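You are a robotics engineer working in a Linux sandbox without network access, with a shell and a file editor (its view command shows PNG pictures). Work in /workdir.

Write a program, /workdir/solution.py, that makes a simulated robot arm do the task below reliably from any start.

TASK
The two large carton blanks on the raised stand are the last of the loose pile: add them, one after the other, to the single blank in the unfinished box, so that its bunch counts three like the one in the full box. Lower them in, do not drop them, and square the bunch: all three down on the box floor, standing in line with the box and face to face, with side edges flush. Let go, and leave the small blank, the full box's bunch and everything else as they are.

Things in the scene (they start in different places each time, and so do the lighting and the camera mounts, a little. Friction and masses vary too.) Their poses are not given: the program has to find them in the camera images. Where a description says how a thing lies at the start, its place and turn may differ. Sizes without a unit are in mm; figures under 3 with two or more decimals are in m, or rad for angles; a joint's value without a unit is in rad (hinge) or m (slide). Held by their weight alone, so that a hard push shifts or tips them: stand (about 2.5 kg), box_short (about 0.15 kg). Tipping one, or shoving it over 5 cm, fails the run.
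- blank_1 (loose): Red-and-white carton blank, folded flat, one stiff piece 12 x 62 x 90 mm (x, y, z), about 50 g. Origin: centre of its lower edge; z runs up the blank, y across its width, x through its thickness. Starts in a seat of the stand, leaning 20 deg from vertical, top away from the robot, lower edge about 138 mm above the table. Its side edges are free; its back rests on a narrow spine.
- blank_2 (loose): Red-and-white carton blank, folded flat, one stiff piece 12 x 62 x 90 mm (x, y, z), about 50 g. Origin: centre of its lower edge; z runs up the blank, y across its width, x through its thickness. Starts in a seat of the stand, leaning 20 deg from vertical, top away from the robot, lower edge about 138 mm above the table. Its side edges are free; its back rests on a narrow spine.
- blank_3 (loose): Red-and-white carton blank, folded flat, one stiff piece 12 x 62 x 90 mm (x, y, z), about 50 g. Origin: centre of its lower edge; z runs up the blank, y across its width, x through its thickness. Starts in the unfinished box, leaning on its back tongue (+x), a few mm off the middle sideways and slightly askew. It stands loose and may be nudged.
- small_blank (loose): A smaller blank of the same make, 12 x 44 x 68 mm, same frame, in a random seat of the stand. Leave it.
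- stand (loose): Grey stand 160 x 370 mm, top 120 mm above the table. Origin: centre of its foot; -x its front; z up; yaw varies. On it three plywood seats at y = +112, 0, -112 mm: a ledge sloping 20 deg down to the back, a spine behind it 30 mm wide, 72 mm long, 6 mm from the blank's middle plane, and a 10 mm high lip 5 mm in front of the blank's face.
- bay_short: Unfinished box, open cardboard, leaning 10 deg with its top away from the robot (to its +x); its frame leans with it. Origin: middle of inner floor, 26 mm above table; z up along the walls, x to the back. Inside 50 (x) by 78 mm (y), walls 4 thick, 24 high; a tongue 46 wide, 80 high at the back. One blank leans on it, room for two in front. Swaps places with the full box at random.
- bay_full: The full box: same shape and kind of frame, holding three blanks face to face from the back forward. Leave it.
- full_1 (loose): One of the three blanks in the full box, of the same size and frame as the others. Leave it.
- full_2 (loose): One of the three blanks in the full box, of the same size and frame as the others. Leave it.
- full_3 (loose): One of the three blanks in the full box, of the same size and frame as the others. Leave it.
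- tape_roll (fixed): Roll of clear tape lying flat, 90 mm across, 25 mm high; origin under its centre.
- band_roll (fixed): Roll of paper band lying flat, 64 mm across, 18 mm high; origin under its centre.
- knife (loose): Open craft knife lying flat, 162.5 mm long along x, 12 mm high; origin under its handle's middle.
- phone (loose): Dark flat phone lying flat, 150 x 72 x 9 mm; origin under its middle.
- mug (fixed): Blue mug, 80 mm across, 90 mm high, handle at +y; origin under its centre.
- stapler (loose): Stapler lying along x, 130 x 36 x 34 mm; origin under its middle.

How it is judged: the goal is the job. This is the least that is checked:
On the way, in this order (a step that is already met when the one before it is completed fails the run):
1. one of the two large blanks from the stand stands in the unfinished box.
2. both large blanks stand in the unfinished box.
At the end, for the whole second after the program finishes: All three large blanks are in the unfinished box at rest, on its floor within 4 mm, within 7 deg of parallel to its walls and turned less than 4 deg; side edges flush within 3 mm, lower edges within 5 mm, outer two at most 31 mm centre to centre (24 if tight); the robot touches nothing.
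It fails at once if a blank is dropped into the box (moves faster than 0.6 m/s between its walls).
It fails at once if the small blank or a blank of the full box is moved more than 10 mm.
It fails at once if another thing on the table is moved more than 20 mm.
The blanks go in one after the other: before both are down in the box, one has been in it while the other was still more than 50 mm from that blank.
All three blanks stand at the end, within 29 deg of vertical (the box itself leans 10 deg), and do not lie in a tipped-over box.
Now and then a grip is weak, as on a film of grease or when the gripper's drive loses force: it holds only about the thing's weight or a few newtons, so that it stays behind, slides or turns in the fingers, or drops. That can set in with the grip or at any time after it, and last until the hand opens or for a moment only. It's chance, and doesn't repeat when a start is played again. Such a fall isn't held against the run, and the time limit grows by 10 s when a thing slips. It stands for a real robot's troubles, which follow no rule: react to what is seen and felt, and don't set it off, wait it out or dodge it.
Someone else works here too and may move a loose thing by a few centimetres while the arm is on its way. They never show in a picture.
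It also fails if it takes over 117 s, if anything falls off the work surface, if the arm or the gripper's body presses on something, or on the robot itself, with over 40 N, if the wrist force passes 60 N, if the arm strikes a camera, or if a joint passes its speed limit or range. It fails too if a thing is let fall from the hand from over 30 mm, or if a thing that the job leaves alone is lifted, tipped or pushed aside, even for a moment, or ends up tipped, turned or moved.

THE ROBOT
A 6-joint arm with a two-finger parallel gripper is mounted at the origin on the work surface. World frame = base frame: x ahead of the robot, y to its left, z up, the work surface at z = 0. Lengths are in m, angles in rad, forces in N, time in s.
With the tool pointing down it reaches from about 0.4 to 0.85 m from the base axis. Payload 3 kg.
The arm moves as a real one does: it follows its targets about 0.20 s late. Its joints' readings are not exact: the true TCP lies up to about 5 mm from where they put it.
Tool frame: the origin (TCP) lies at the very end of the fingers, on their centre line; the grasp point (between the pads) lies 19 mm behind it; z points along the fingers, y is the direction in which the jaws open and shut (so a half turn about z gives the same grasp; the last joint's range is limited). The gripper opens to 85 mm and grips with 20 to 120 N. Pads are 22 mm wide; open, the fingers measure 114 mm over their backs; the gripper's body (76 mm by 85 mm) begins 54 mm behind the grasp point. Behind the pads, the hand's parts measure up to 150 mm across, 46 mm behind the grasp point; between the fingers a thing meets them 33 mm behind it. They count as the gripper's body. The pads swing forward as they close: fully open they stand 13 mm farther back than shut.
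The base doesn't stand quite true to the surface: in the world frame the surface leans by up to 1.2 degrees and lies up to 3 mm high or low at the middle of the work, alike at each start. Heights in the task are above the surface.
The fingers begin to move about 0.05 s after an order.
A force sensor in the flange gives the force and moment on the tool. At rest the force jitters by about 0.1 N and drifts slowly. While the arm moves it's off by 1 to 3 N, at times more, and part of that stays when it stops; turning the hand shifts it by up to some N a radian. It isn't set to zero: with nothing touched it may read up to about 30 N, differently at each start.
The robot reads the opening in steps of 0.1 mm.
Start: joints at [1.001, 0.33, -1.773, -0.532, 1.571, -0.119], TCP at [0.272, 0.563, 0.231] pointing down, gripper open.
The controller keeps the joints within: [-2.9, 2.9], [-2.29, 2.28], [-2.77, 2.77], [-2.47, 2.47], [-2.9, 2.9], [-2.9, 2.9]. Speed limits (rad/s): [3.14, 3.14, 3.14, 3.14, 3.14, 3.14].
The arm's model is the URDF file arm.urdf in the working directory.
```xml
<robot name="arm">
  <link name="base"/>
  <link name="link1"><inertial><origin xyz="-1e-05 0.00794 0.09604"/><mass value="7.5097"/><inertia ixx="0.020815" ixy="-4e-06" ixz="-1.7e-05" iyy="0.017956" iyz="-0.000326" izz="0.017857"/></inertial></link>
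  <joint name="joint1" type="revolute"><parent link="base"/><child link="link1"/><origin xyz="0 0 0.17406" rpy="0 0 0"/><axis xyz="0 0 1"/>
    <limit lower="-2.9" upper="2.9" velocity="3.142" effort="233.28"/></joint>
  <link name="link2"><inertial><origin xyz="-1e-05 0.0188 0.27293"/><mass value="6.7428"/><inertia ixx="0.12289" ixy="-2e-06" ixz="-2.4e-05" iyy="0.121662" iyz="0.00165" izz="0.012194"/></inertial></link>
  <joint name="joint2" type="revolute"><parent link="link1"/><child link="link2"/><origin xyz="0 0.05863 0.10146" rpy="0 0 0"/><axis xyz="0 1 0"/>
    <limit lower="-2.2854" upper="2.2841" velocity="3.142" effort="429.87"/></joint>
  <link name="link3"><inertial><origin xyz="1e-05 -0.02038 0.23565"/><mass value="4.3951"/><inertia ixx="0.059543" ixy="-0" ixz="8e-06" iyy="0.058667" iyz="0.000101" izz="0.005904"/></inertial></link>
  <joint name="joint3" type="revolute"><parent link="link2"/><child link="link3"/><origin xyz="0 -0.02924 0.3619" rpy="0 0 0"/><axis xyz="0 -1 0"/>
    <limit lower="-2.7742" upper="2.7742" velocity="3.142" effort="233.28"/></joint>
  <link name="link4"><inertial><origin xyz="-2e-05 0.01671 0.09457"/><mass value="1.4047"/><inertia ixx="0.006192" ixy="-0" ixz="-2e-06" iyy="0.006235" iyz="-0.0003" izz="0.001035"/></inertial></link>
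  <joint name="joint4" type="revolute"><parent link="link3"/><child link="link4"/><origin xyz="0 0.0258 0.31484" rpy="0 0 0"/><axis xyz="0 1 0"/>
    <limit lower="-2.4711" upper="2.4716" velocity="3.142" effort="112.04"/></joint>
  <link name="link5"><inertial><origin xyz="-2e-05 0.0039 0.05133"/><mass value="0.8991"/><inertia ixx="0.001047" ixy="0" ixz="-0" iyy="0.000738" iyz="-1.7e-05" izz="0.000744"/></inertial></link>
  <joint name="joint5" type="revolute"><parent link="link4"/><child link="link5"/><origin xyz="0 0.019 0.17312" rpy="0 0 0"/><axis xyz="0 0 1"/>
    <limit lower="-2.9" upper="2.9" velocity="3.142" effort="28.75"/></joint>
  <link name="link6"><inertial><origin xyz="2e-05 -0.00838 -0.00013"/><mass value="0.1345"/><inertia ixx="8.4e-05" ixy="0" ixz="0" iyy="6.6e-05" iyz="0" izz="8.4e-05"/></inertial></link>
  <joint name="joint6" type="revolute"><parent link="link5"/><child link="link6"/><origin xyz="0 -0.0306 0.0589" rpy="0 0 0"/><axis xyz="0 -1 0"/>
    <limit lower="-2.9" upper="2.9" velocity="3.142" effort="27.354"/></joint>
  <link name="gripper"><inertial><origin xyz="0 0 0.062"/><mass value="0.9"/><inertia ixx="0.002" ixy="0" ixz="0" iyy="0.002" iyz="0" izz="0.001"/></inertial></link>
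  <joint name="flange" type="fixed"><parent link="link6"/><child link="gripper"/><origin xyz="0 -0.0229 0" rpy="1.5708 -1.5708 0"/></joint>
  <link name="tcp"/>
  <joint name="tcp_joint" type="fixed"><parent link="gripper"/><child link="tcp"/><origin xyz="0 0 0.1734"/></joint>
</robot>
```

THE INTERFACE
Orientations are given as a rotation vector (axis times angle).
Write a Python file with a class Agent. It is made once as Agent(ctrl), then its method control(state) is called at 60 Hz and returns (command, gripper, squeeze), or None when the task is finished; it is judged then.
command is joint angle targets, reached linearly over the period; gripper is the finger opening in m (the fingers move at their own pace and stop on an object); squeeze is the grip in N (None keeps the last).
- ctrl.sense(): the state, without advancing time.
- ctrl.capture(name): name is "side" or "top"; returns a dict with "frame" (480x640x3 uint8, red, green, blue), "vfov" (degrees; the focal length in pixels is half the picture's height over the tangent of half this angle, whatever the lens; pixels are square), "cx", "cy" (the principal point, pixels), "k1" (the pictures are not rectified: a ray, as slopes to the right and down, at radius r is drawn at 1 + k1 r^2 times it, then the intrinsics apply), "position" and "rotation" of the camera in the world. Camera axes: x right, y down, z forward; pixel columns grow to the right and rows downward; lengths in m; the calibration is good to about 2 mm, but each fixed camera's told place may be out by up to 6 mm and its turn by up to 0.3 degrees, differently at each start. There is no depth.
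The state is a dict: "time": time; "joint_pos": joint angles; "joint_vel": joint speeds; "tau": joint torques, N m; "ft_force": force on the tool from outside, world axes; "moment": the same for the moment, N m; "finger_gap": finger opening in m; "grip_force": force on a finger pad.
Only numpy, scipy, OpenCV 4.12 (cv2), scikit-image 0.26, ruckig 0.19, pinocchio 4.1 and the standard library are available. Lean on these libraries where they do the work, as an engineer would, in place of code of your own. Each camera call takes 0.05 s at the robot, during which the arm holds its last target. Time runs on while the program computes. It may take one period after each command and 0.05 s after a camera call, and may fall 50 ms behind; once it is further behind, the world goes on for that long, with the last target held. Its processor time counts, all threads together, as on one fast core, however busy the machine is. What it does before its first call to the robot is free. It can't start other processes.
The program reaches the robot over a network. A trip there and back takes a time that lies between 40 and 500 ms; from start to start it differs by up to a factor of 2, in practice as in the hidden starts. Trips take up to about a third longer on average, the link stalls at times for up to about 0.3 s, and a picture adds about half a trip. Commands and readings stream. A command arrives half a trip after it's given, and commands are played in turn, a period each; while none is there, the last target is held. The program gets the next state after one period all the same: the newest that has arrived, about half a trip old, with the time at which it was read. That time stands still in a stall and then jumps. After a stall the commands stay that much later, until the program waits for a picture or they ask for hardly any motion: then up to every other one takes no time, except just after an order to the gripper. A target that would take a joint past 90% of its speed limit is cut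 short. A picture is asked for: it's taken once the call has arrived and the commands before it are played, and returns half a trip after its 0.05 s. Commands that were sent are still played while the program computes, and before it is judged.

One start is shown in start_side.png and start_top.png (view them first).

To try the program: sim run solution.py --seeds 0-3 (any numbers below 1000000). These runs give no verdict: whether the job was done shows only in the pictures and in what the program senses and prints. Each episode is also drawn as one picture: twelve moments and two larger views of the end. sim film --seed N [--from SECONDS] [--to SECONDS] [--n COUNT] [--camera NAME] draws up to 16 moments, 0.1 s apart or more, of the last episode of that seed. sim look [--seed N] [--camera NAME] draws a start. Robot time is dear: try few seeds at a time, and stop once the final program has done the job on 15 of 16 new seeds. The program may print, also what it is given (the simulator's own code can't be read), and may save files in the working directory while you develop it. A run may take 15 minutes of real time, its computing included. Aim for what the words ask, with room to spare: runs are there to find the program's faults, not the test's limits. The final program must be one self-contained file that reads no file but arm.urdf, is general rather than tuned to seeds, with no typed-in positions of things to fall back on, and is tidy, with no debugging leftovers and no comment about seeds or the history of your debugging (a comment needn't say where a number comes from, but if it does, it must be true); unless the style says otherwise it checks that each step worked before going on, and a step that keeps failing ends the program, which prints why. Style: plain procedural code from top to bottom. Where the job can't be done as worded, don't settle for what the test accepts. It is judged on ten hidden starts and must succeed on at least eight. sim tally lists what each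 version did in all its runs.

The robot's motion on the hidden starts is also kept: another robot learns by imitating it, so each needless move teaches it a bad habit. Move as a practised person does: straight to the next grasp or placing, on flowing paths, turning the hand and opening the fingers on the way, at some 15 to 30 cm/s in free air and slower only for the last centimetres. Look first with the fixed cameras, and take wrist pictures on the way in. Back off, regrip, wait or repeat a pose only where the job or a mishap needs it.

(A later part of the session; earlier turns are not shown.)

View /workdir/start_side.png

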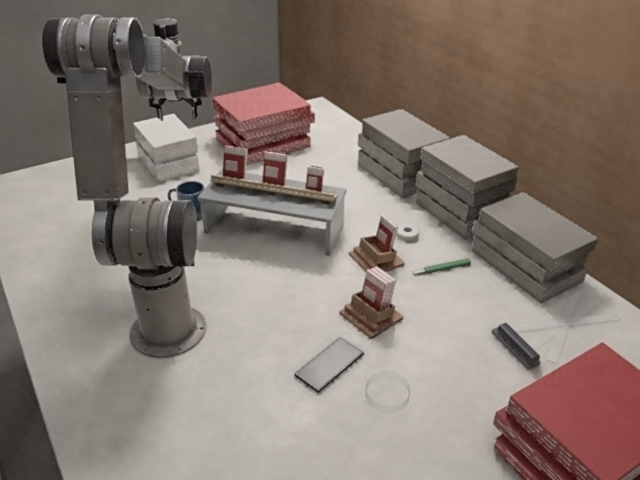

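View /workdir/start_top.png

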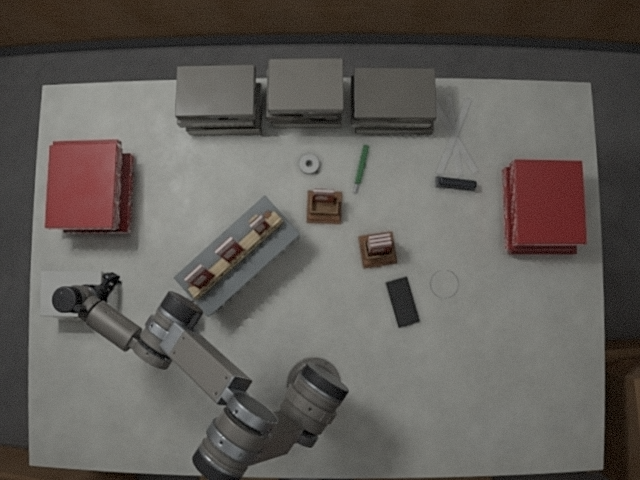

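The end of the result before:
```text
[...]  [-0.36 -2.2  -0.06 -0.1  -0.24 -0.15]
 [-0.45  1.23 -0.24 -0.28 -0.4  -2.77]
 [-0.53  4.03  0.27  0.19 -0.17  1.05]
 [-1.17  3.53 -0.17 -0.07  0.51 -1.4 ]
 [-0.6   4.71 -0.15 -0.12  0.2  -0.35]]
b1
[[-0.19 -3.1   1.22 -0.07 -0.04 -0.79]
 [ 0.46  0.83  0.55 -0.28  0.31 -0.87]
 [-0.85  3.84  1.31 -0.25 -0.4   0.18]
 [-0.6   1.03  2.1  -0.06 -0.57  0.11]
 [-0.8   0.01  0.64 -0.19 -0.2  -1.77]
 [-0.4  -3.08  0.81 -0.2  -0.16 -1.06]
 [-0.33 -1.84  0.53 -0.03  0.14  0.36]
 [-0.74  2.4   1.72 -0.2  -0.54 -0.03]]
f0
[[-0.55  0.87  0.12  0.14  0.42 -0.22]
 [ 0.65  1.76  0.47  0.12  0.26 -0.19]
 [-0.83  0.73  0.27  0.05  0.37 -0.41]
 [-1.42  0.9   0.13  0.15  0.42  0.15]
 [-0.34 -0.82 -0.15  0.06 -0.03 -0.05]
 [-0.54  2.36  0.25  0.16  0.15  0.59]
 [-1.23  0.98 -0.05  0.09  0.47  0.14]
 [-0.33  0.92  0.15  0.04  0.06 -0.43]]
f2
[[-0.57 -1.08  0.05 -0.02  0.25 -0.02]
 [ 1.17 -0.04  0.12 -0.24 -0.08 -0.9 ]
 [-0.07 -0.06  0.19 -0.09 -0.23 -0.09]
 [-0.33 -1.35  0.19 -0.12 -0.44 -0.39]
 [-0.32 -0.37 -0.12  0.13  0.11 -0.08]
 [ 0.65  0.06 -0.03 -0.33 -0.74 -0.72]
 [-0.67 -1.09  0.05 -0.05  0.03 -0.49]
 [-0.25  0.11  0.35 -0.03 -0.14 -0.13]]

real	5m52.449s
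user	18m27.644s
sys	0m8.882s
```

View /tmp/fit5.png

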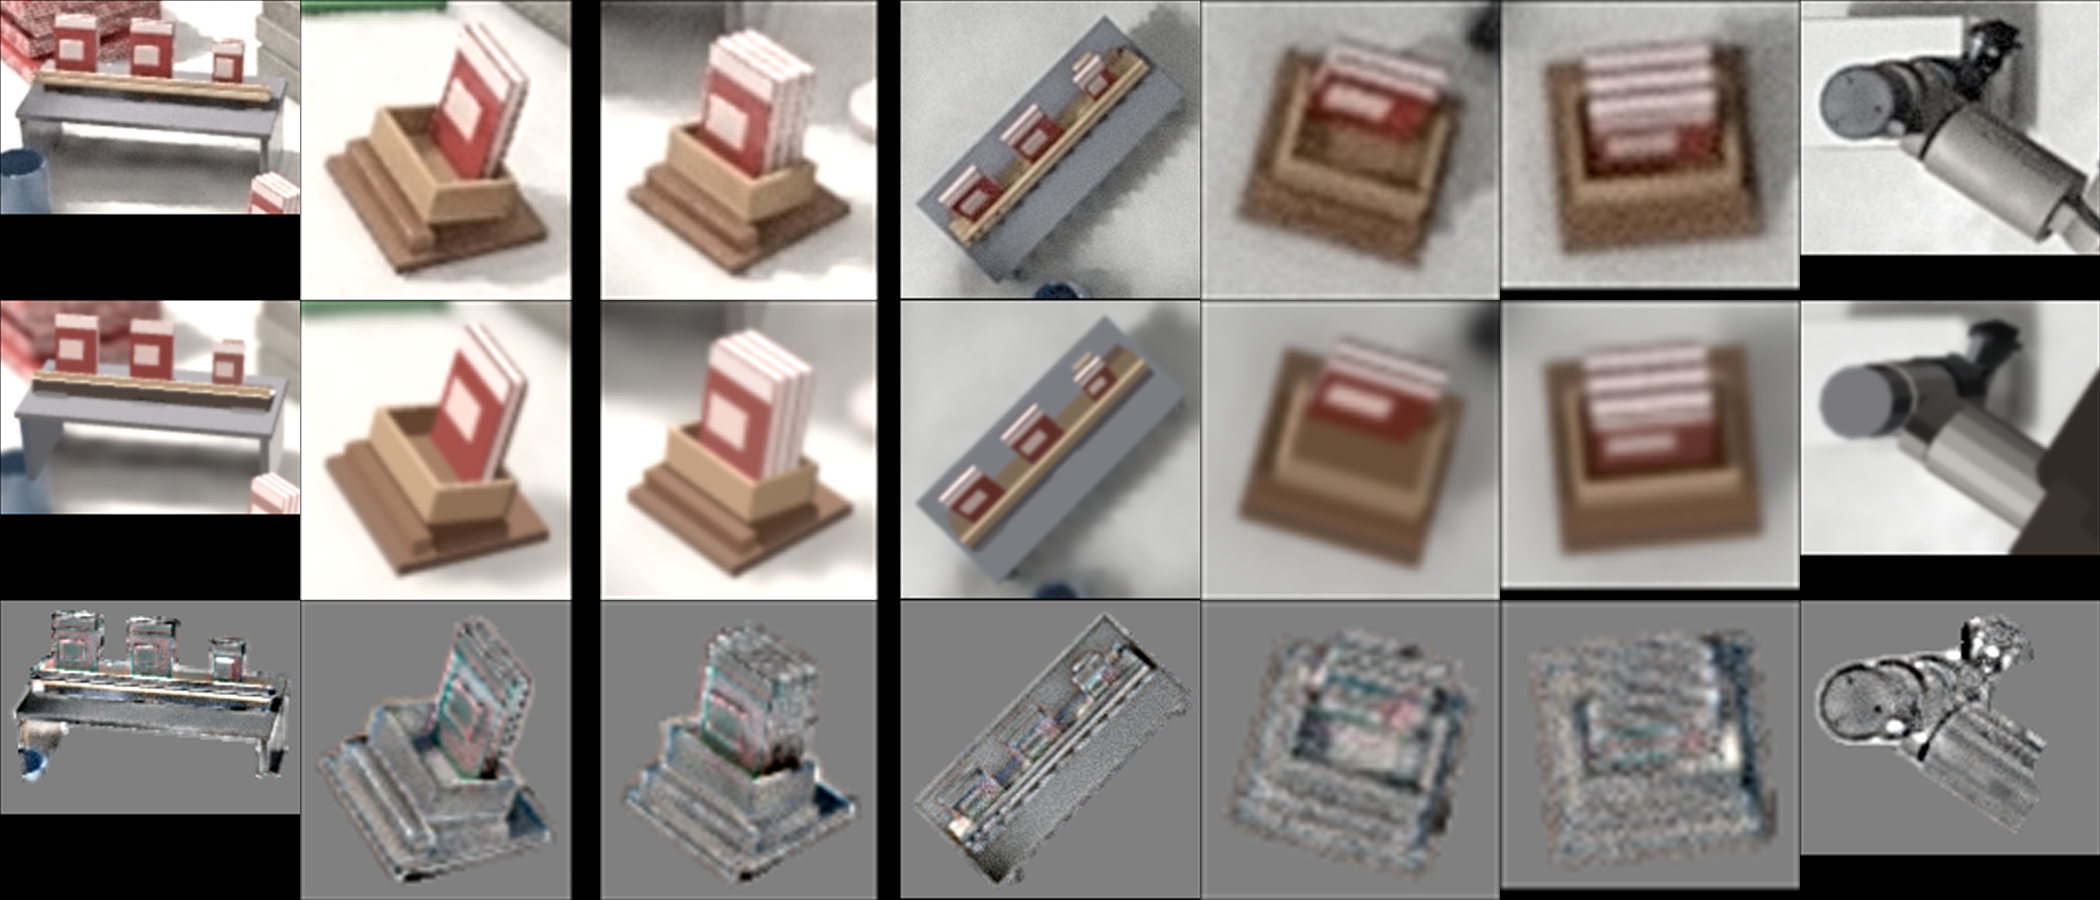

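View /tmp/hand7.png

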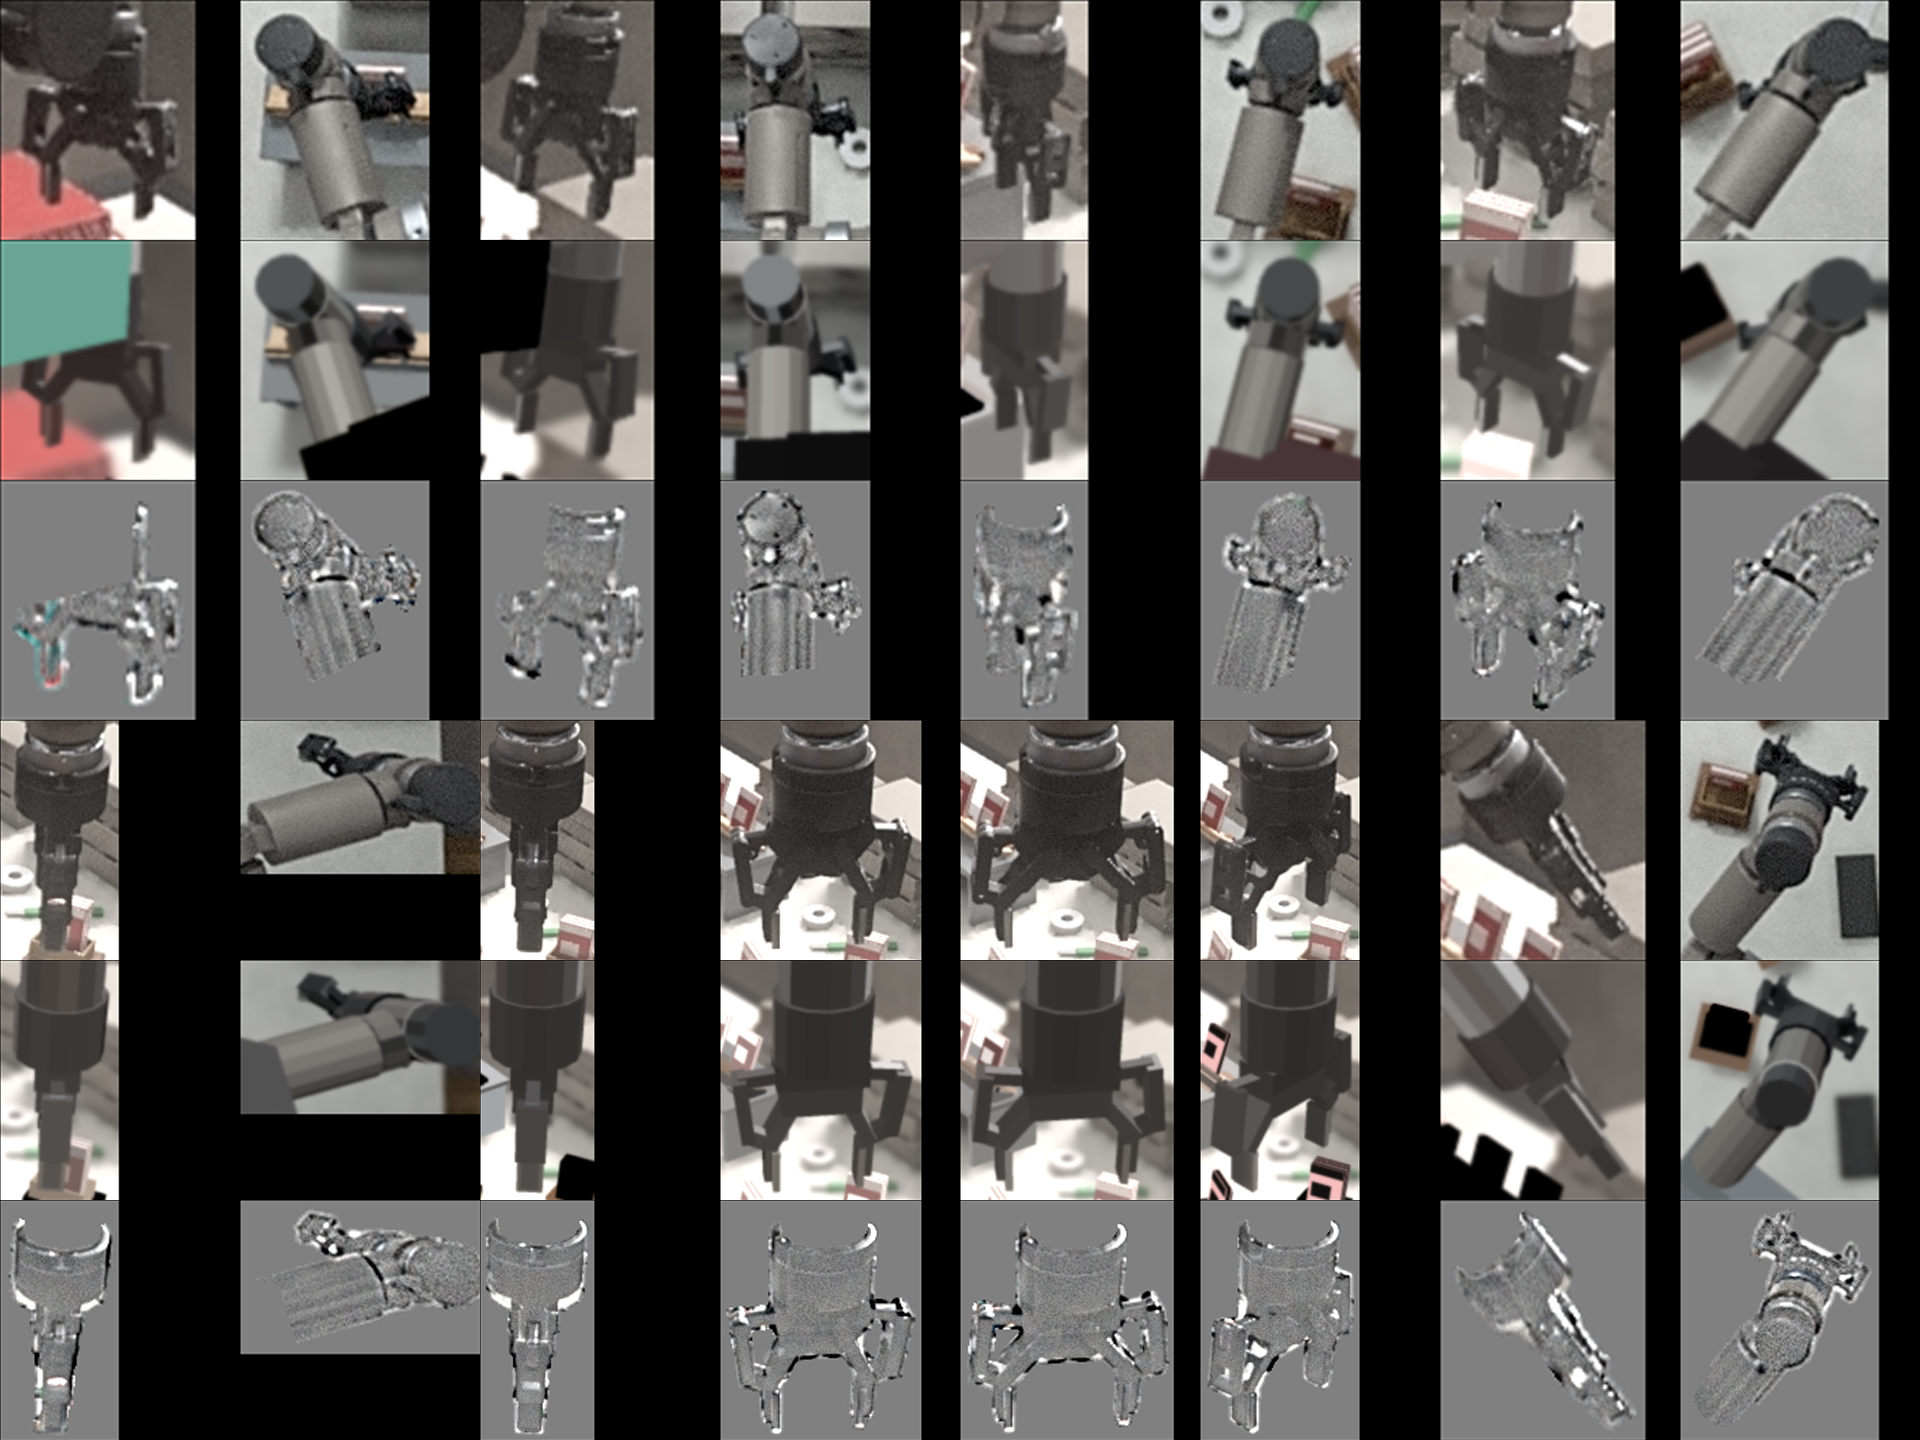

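```bash
cd /workdir; mkdir -p data/looks; for s in $(seq 100 129); do sim look --seed $s --camera top >/dev/null; mv pics/look_$s*.png data/looks/t$s.png; done; python3 -c "
import cv2,numpy as np
L=[cv2.imread(f'data/looks/t{s}.png')[110:350,110:490] for s in range(100,130)]
cv2.imwrite('/tmp/z.png',np.clip(np.vstack([np.hstack(L[i:i+5]) for i in range(0,30,5)])*1.3,0,255))"
```

View /tmp/z.png

```text
mv: cannot stat 'pics/look_100*.png': No such file or directory
mv: cannot stat 'pics/look_101*.png': No such file or directory
mv: cannot stat 'pics/look_102*.png': No such file or directory
mv: cannot stat 'pics/look_103*.png': No such file or directory
mv: cannot stat 'pics/look_104*.png': No such file or directory
mv: cannot stat 'pics/look_105*.png': No such file or directory
mv: cannot stat 'pics/look_106*.png': No such file or directory
mv: cannot stat 'pics/look_107*.png': No such file or directory
mv: cannot stat 'pics/look_108*.png': No such file or directory
mv: cannot stat 'pics/look_109*.png': No such file or directory
mv: cannot stat 'pics/look_110*.png': No such file or directory
mv: cannot stat 'pics/look_111*.png': No such file or directory
mv: cannot stat 'pics/look_112*.png': No such file or directory
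mv: cannot stat 'pics/look_113*.png': No such file or directory
mv: cannot stat 'pics/look_114*.png': No such file or directory
mv: cannot stat 'pics/look_115*.png': No such file or directory
mv: cannot stat 'pics/look_116*.png': No such file or directory
mv: cannot stat 'pics/look_117*.png': No such file or directory
mv: cannot stat 'pics/look_118*.png': No such file or directory
mv: cannot stat 'pics/look_119*.png': No such file or directory
mv: cannot stat 'pics/look_120*.png': No such file or directory
mv: cannot stat 'pics/look_121*.png': No such file or directory
mv: cannot stat 'pics/look_122*.png': No such file or directory
mv: cannot stat 'pics/look_123*.png': No such file or directory
mv: cannot stat 'pics/look_124*.png': No such file or directory
mv: cannot stat 'pics/look_125*.png': No such file or directory
mv: cannot stat 'pics/look_126*.png': No such file or directory
mv: cannot stat 'pics/look_127*.png': No such file or directory
mv: cannot stat 'pics/look_128*.png': No such file or directory
mv: cannot stat 'pics/look_129*.png': No such file or directory
[ WARN:0@0.013] global loadsave.cpp:275 findDecoder imread_('data/looks/t100.png'): can't open/read file: check file path/integrity
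Traceback (most recent call last):
  File "<string>", line 3, in <module>
    L=[cv2.imread(f'data/looks/t{s}.png')[110:350,110:490] for s in range(100,130)]
       ~~~~~~~~~~~~~~~~~~~~~~~~~~~~~~~~~~^^^^^^^^^^^^^^^^^
TypeError: 'NoneType' object is not subscriptable
```

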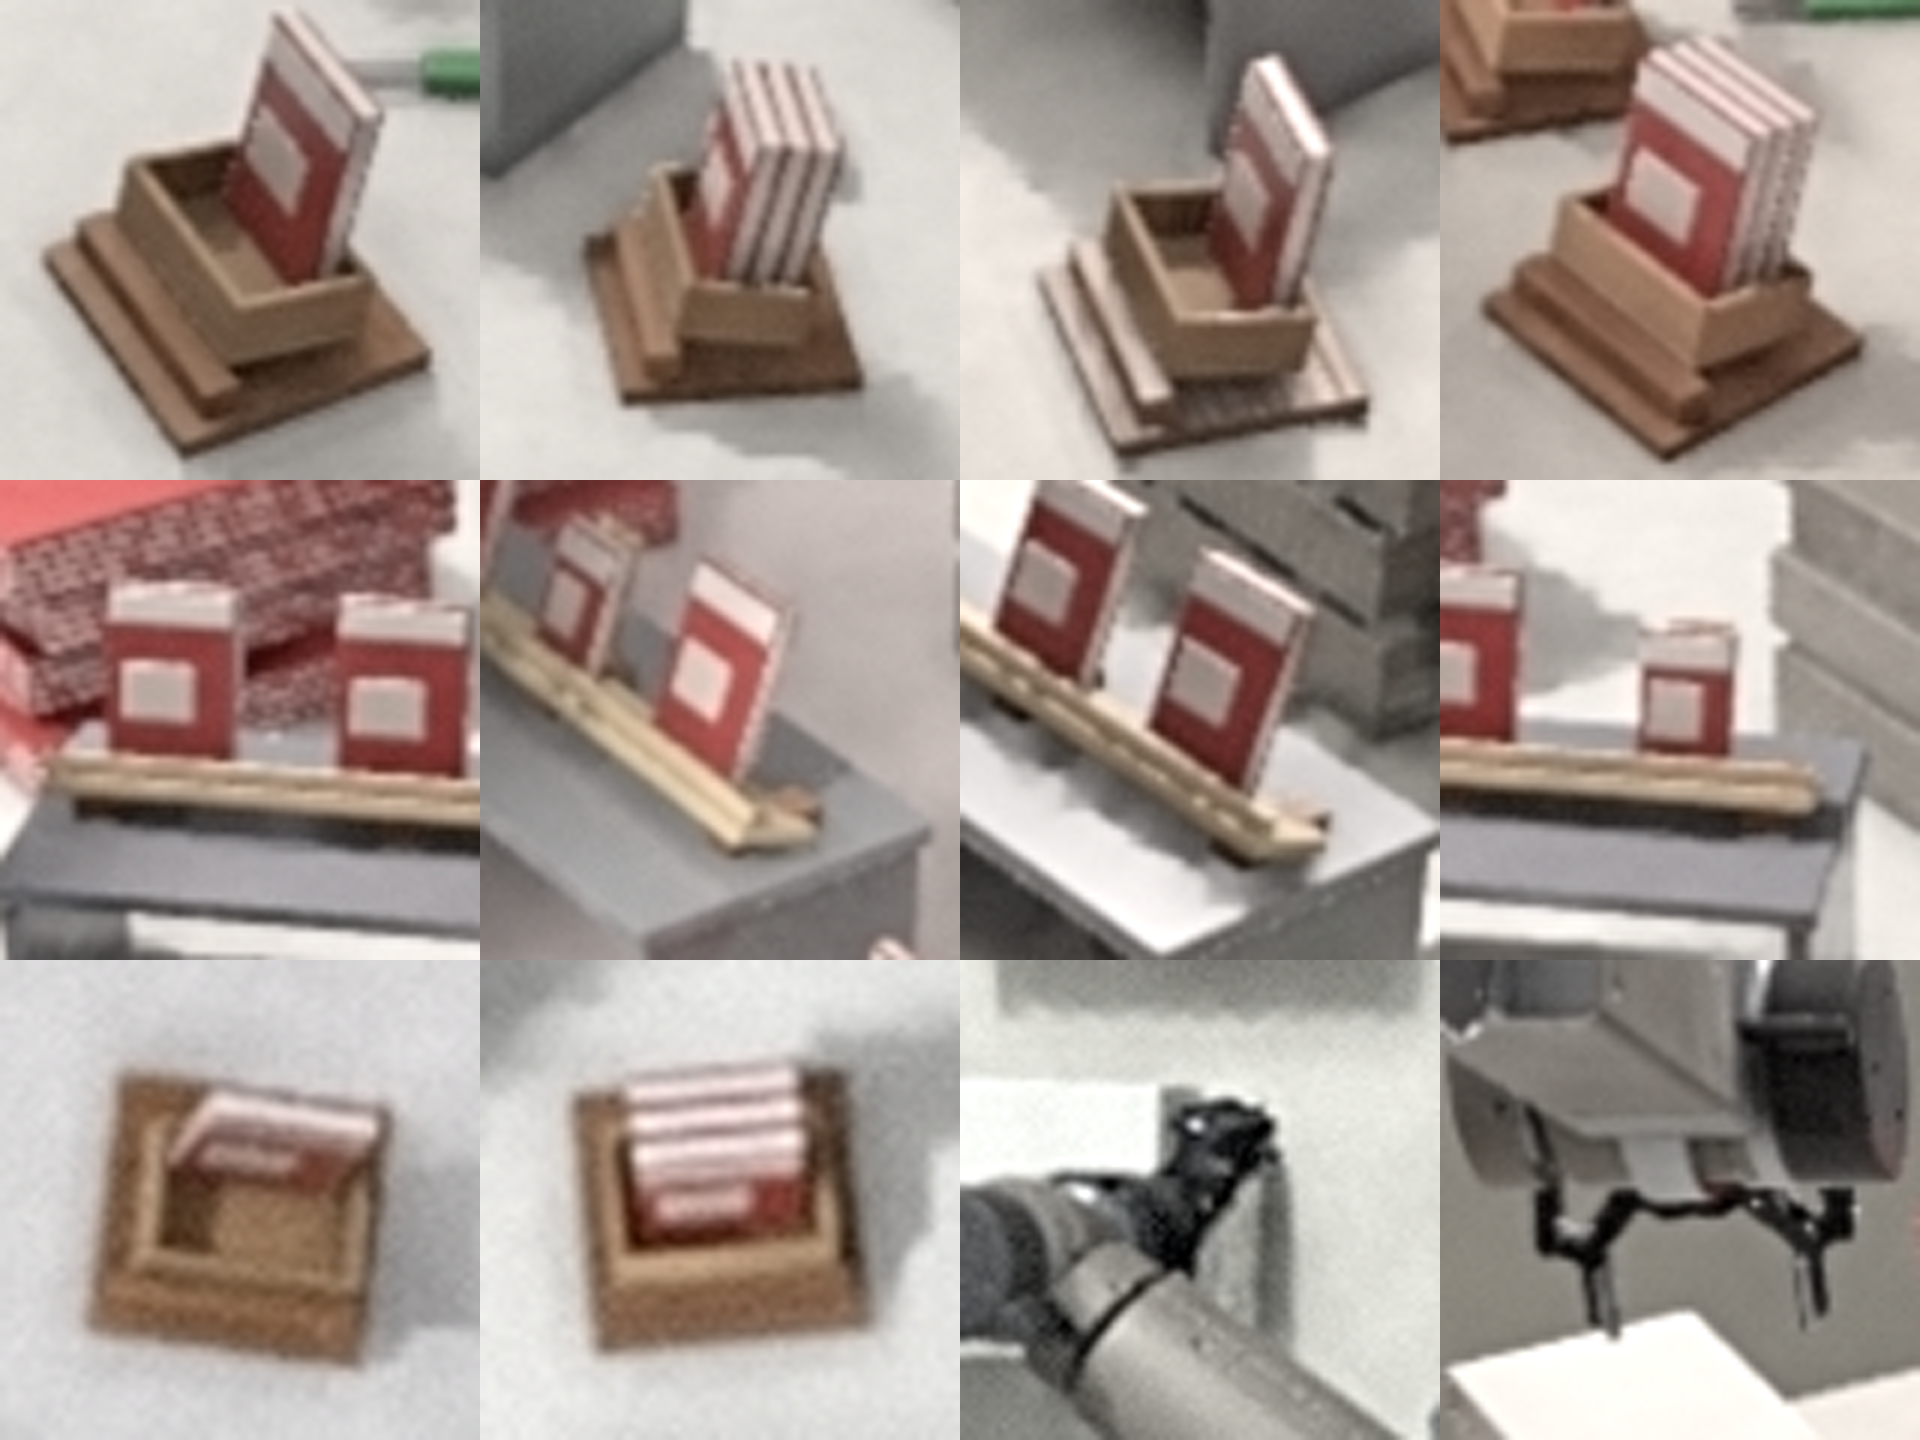

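```bash
cd /workdir; ls pics | tr '\n' ' '; for i in $(seq 2 31); do cp pics/look_$i.png data/looks/t$((i+98)).png; done; python3 -c "
import cv2,numpy as np
L=[cv2.imread(f'data/looks/t{s}.png')[110:350,110:490] for s in range(100,130)]
cv2.imwrite('/tmp/z.png',np.clip(np.vstack([np.hstack(L[i:i+5]) for i in range(0,30,5)])*1.3,0,255))"
```

View /tmp/z.png

```text
film_6_0.png film_6_1.png film_6_2.png film_6_3.png film_6_4.png film_6_5.png film_8_6.png film_8_7.png look_1.png look_10.png look_11.png look_12.png look_13.png look_14.png look_15.png look_16.png look_17.png look_18.png look_19.png look_20.png look_21.png look_22.png look_23.png look_24.png look_25.png look_26.png look_27.png look_28.png look_29.png look_3.png look_30.png look_31.png look_32.png look_4.png look_5.png look_6.png look_7.png look_8.png look_9.png 
cp: cannot stat 'pics/look_2.png': No such file or directory
[ WARN:0@0.008] global loadsave.cpp:275 findDecoder imread_('data/looks/t100.png'): can't open/read file: check file path/integrity
Traceback (most recent call last):
  File "<string>", line 3, in <module>
    L=[cv2.imread(f'data/looks/t{s}.png')[110:350,110:490] for s in range(100,130)]
       ~~~~~~~~~~~~~~~~~~~~~~~~~~~~~~~~~~^^^^^^^^^^^^^^^^^
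TypeError: 'NoneType' object is not subscriptable
```

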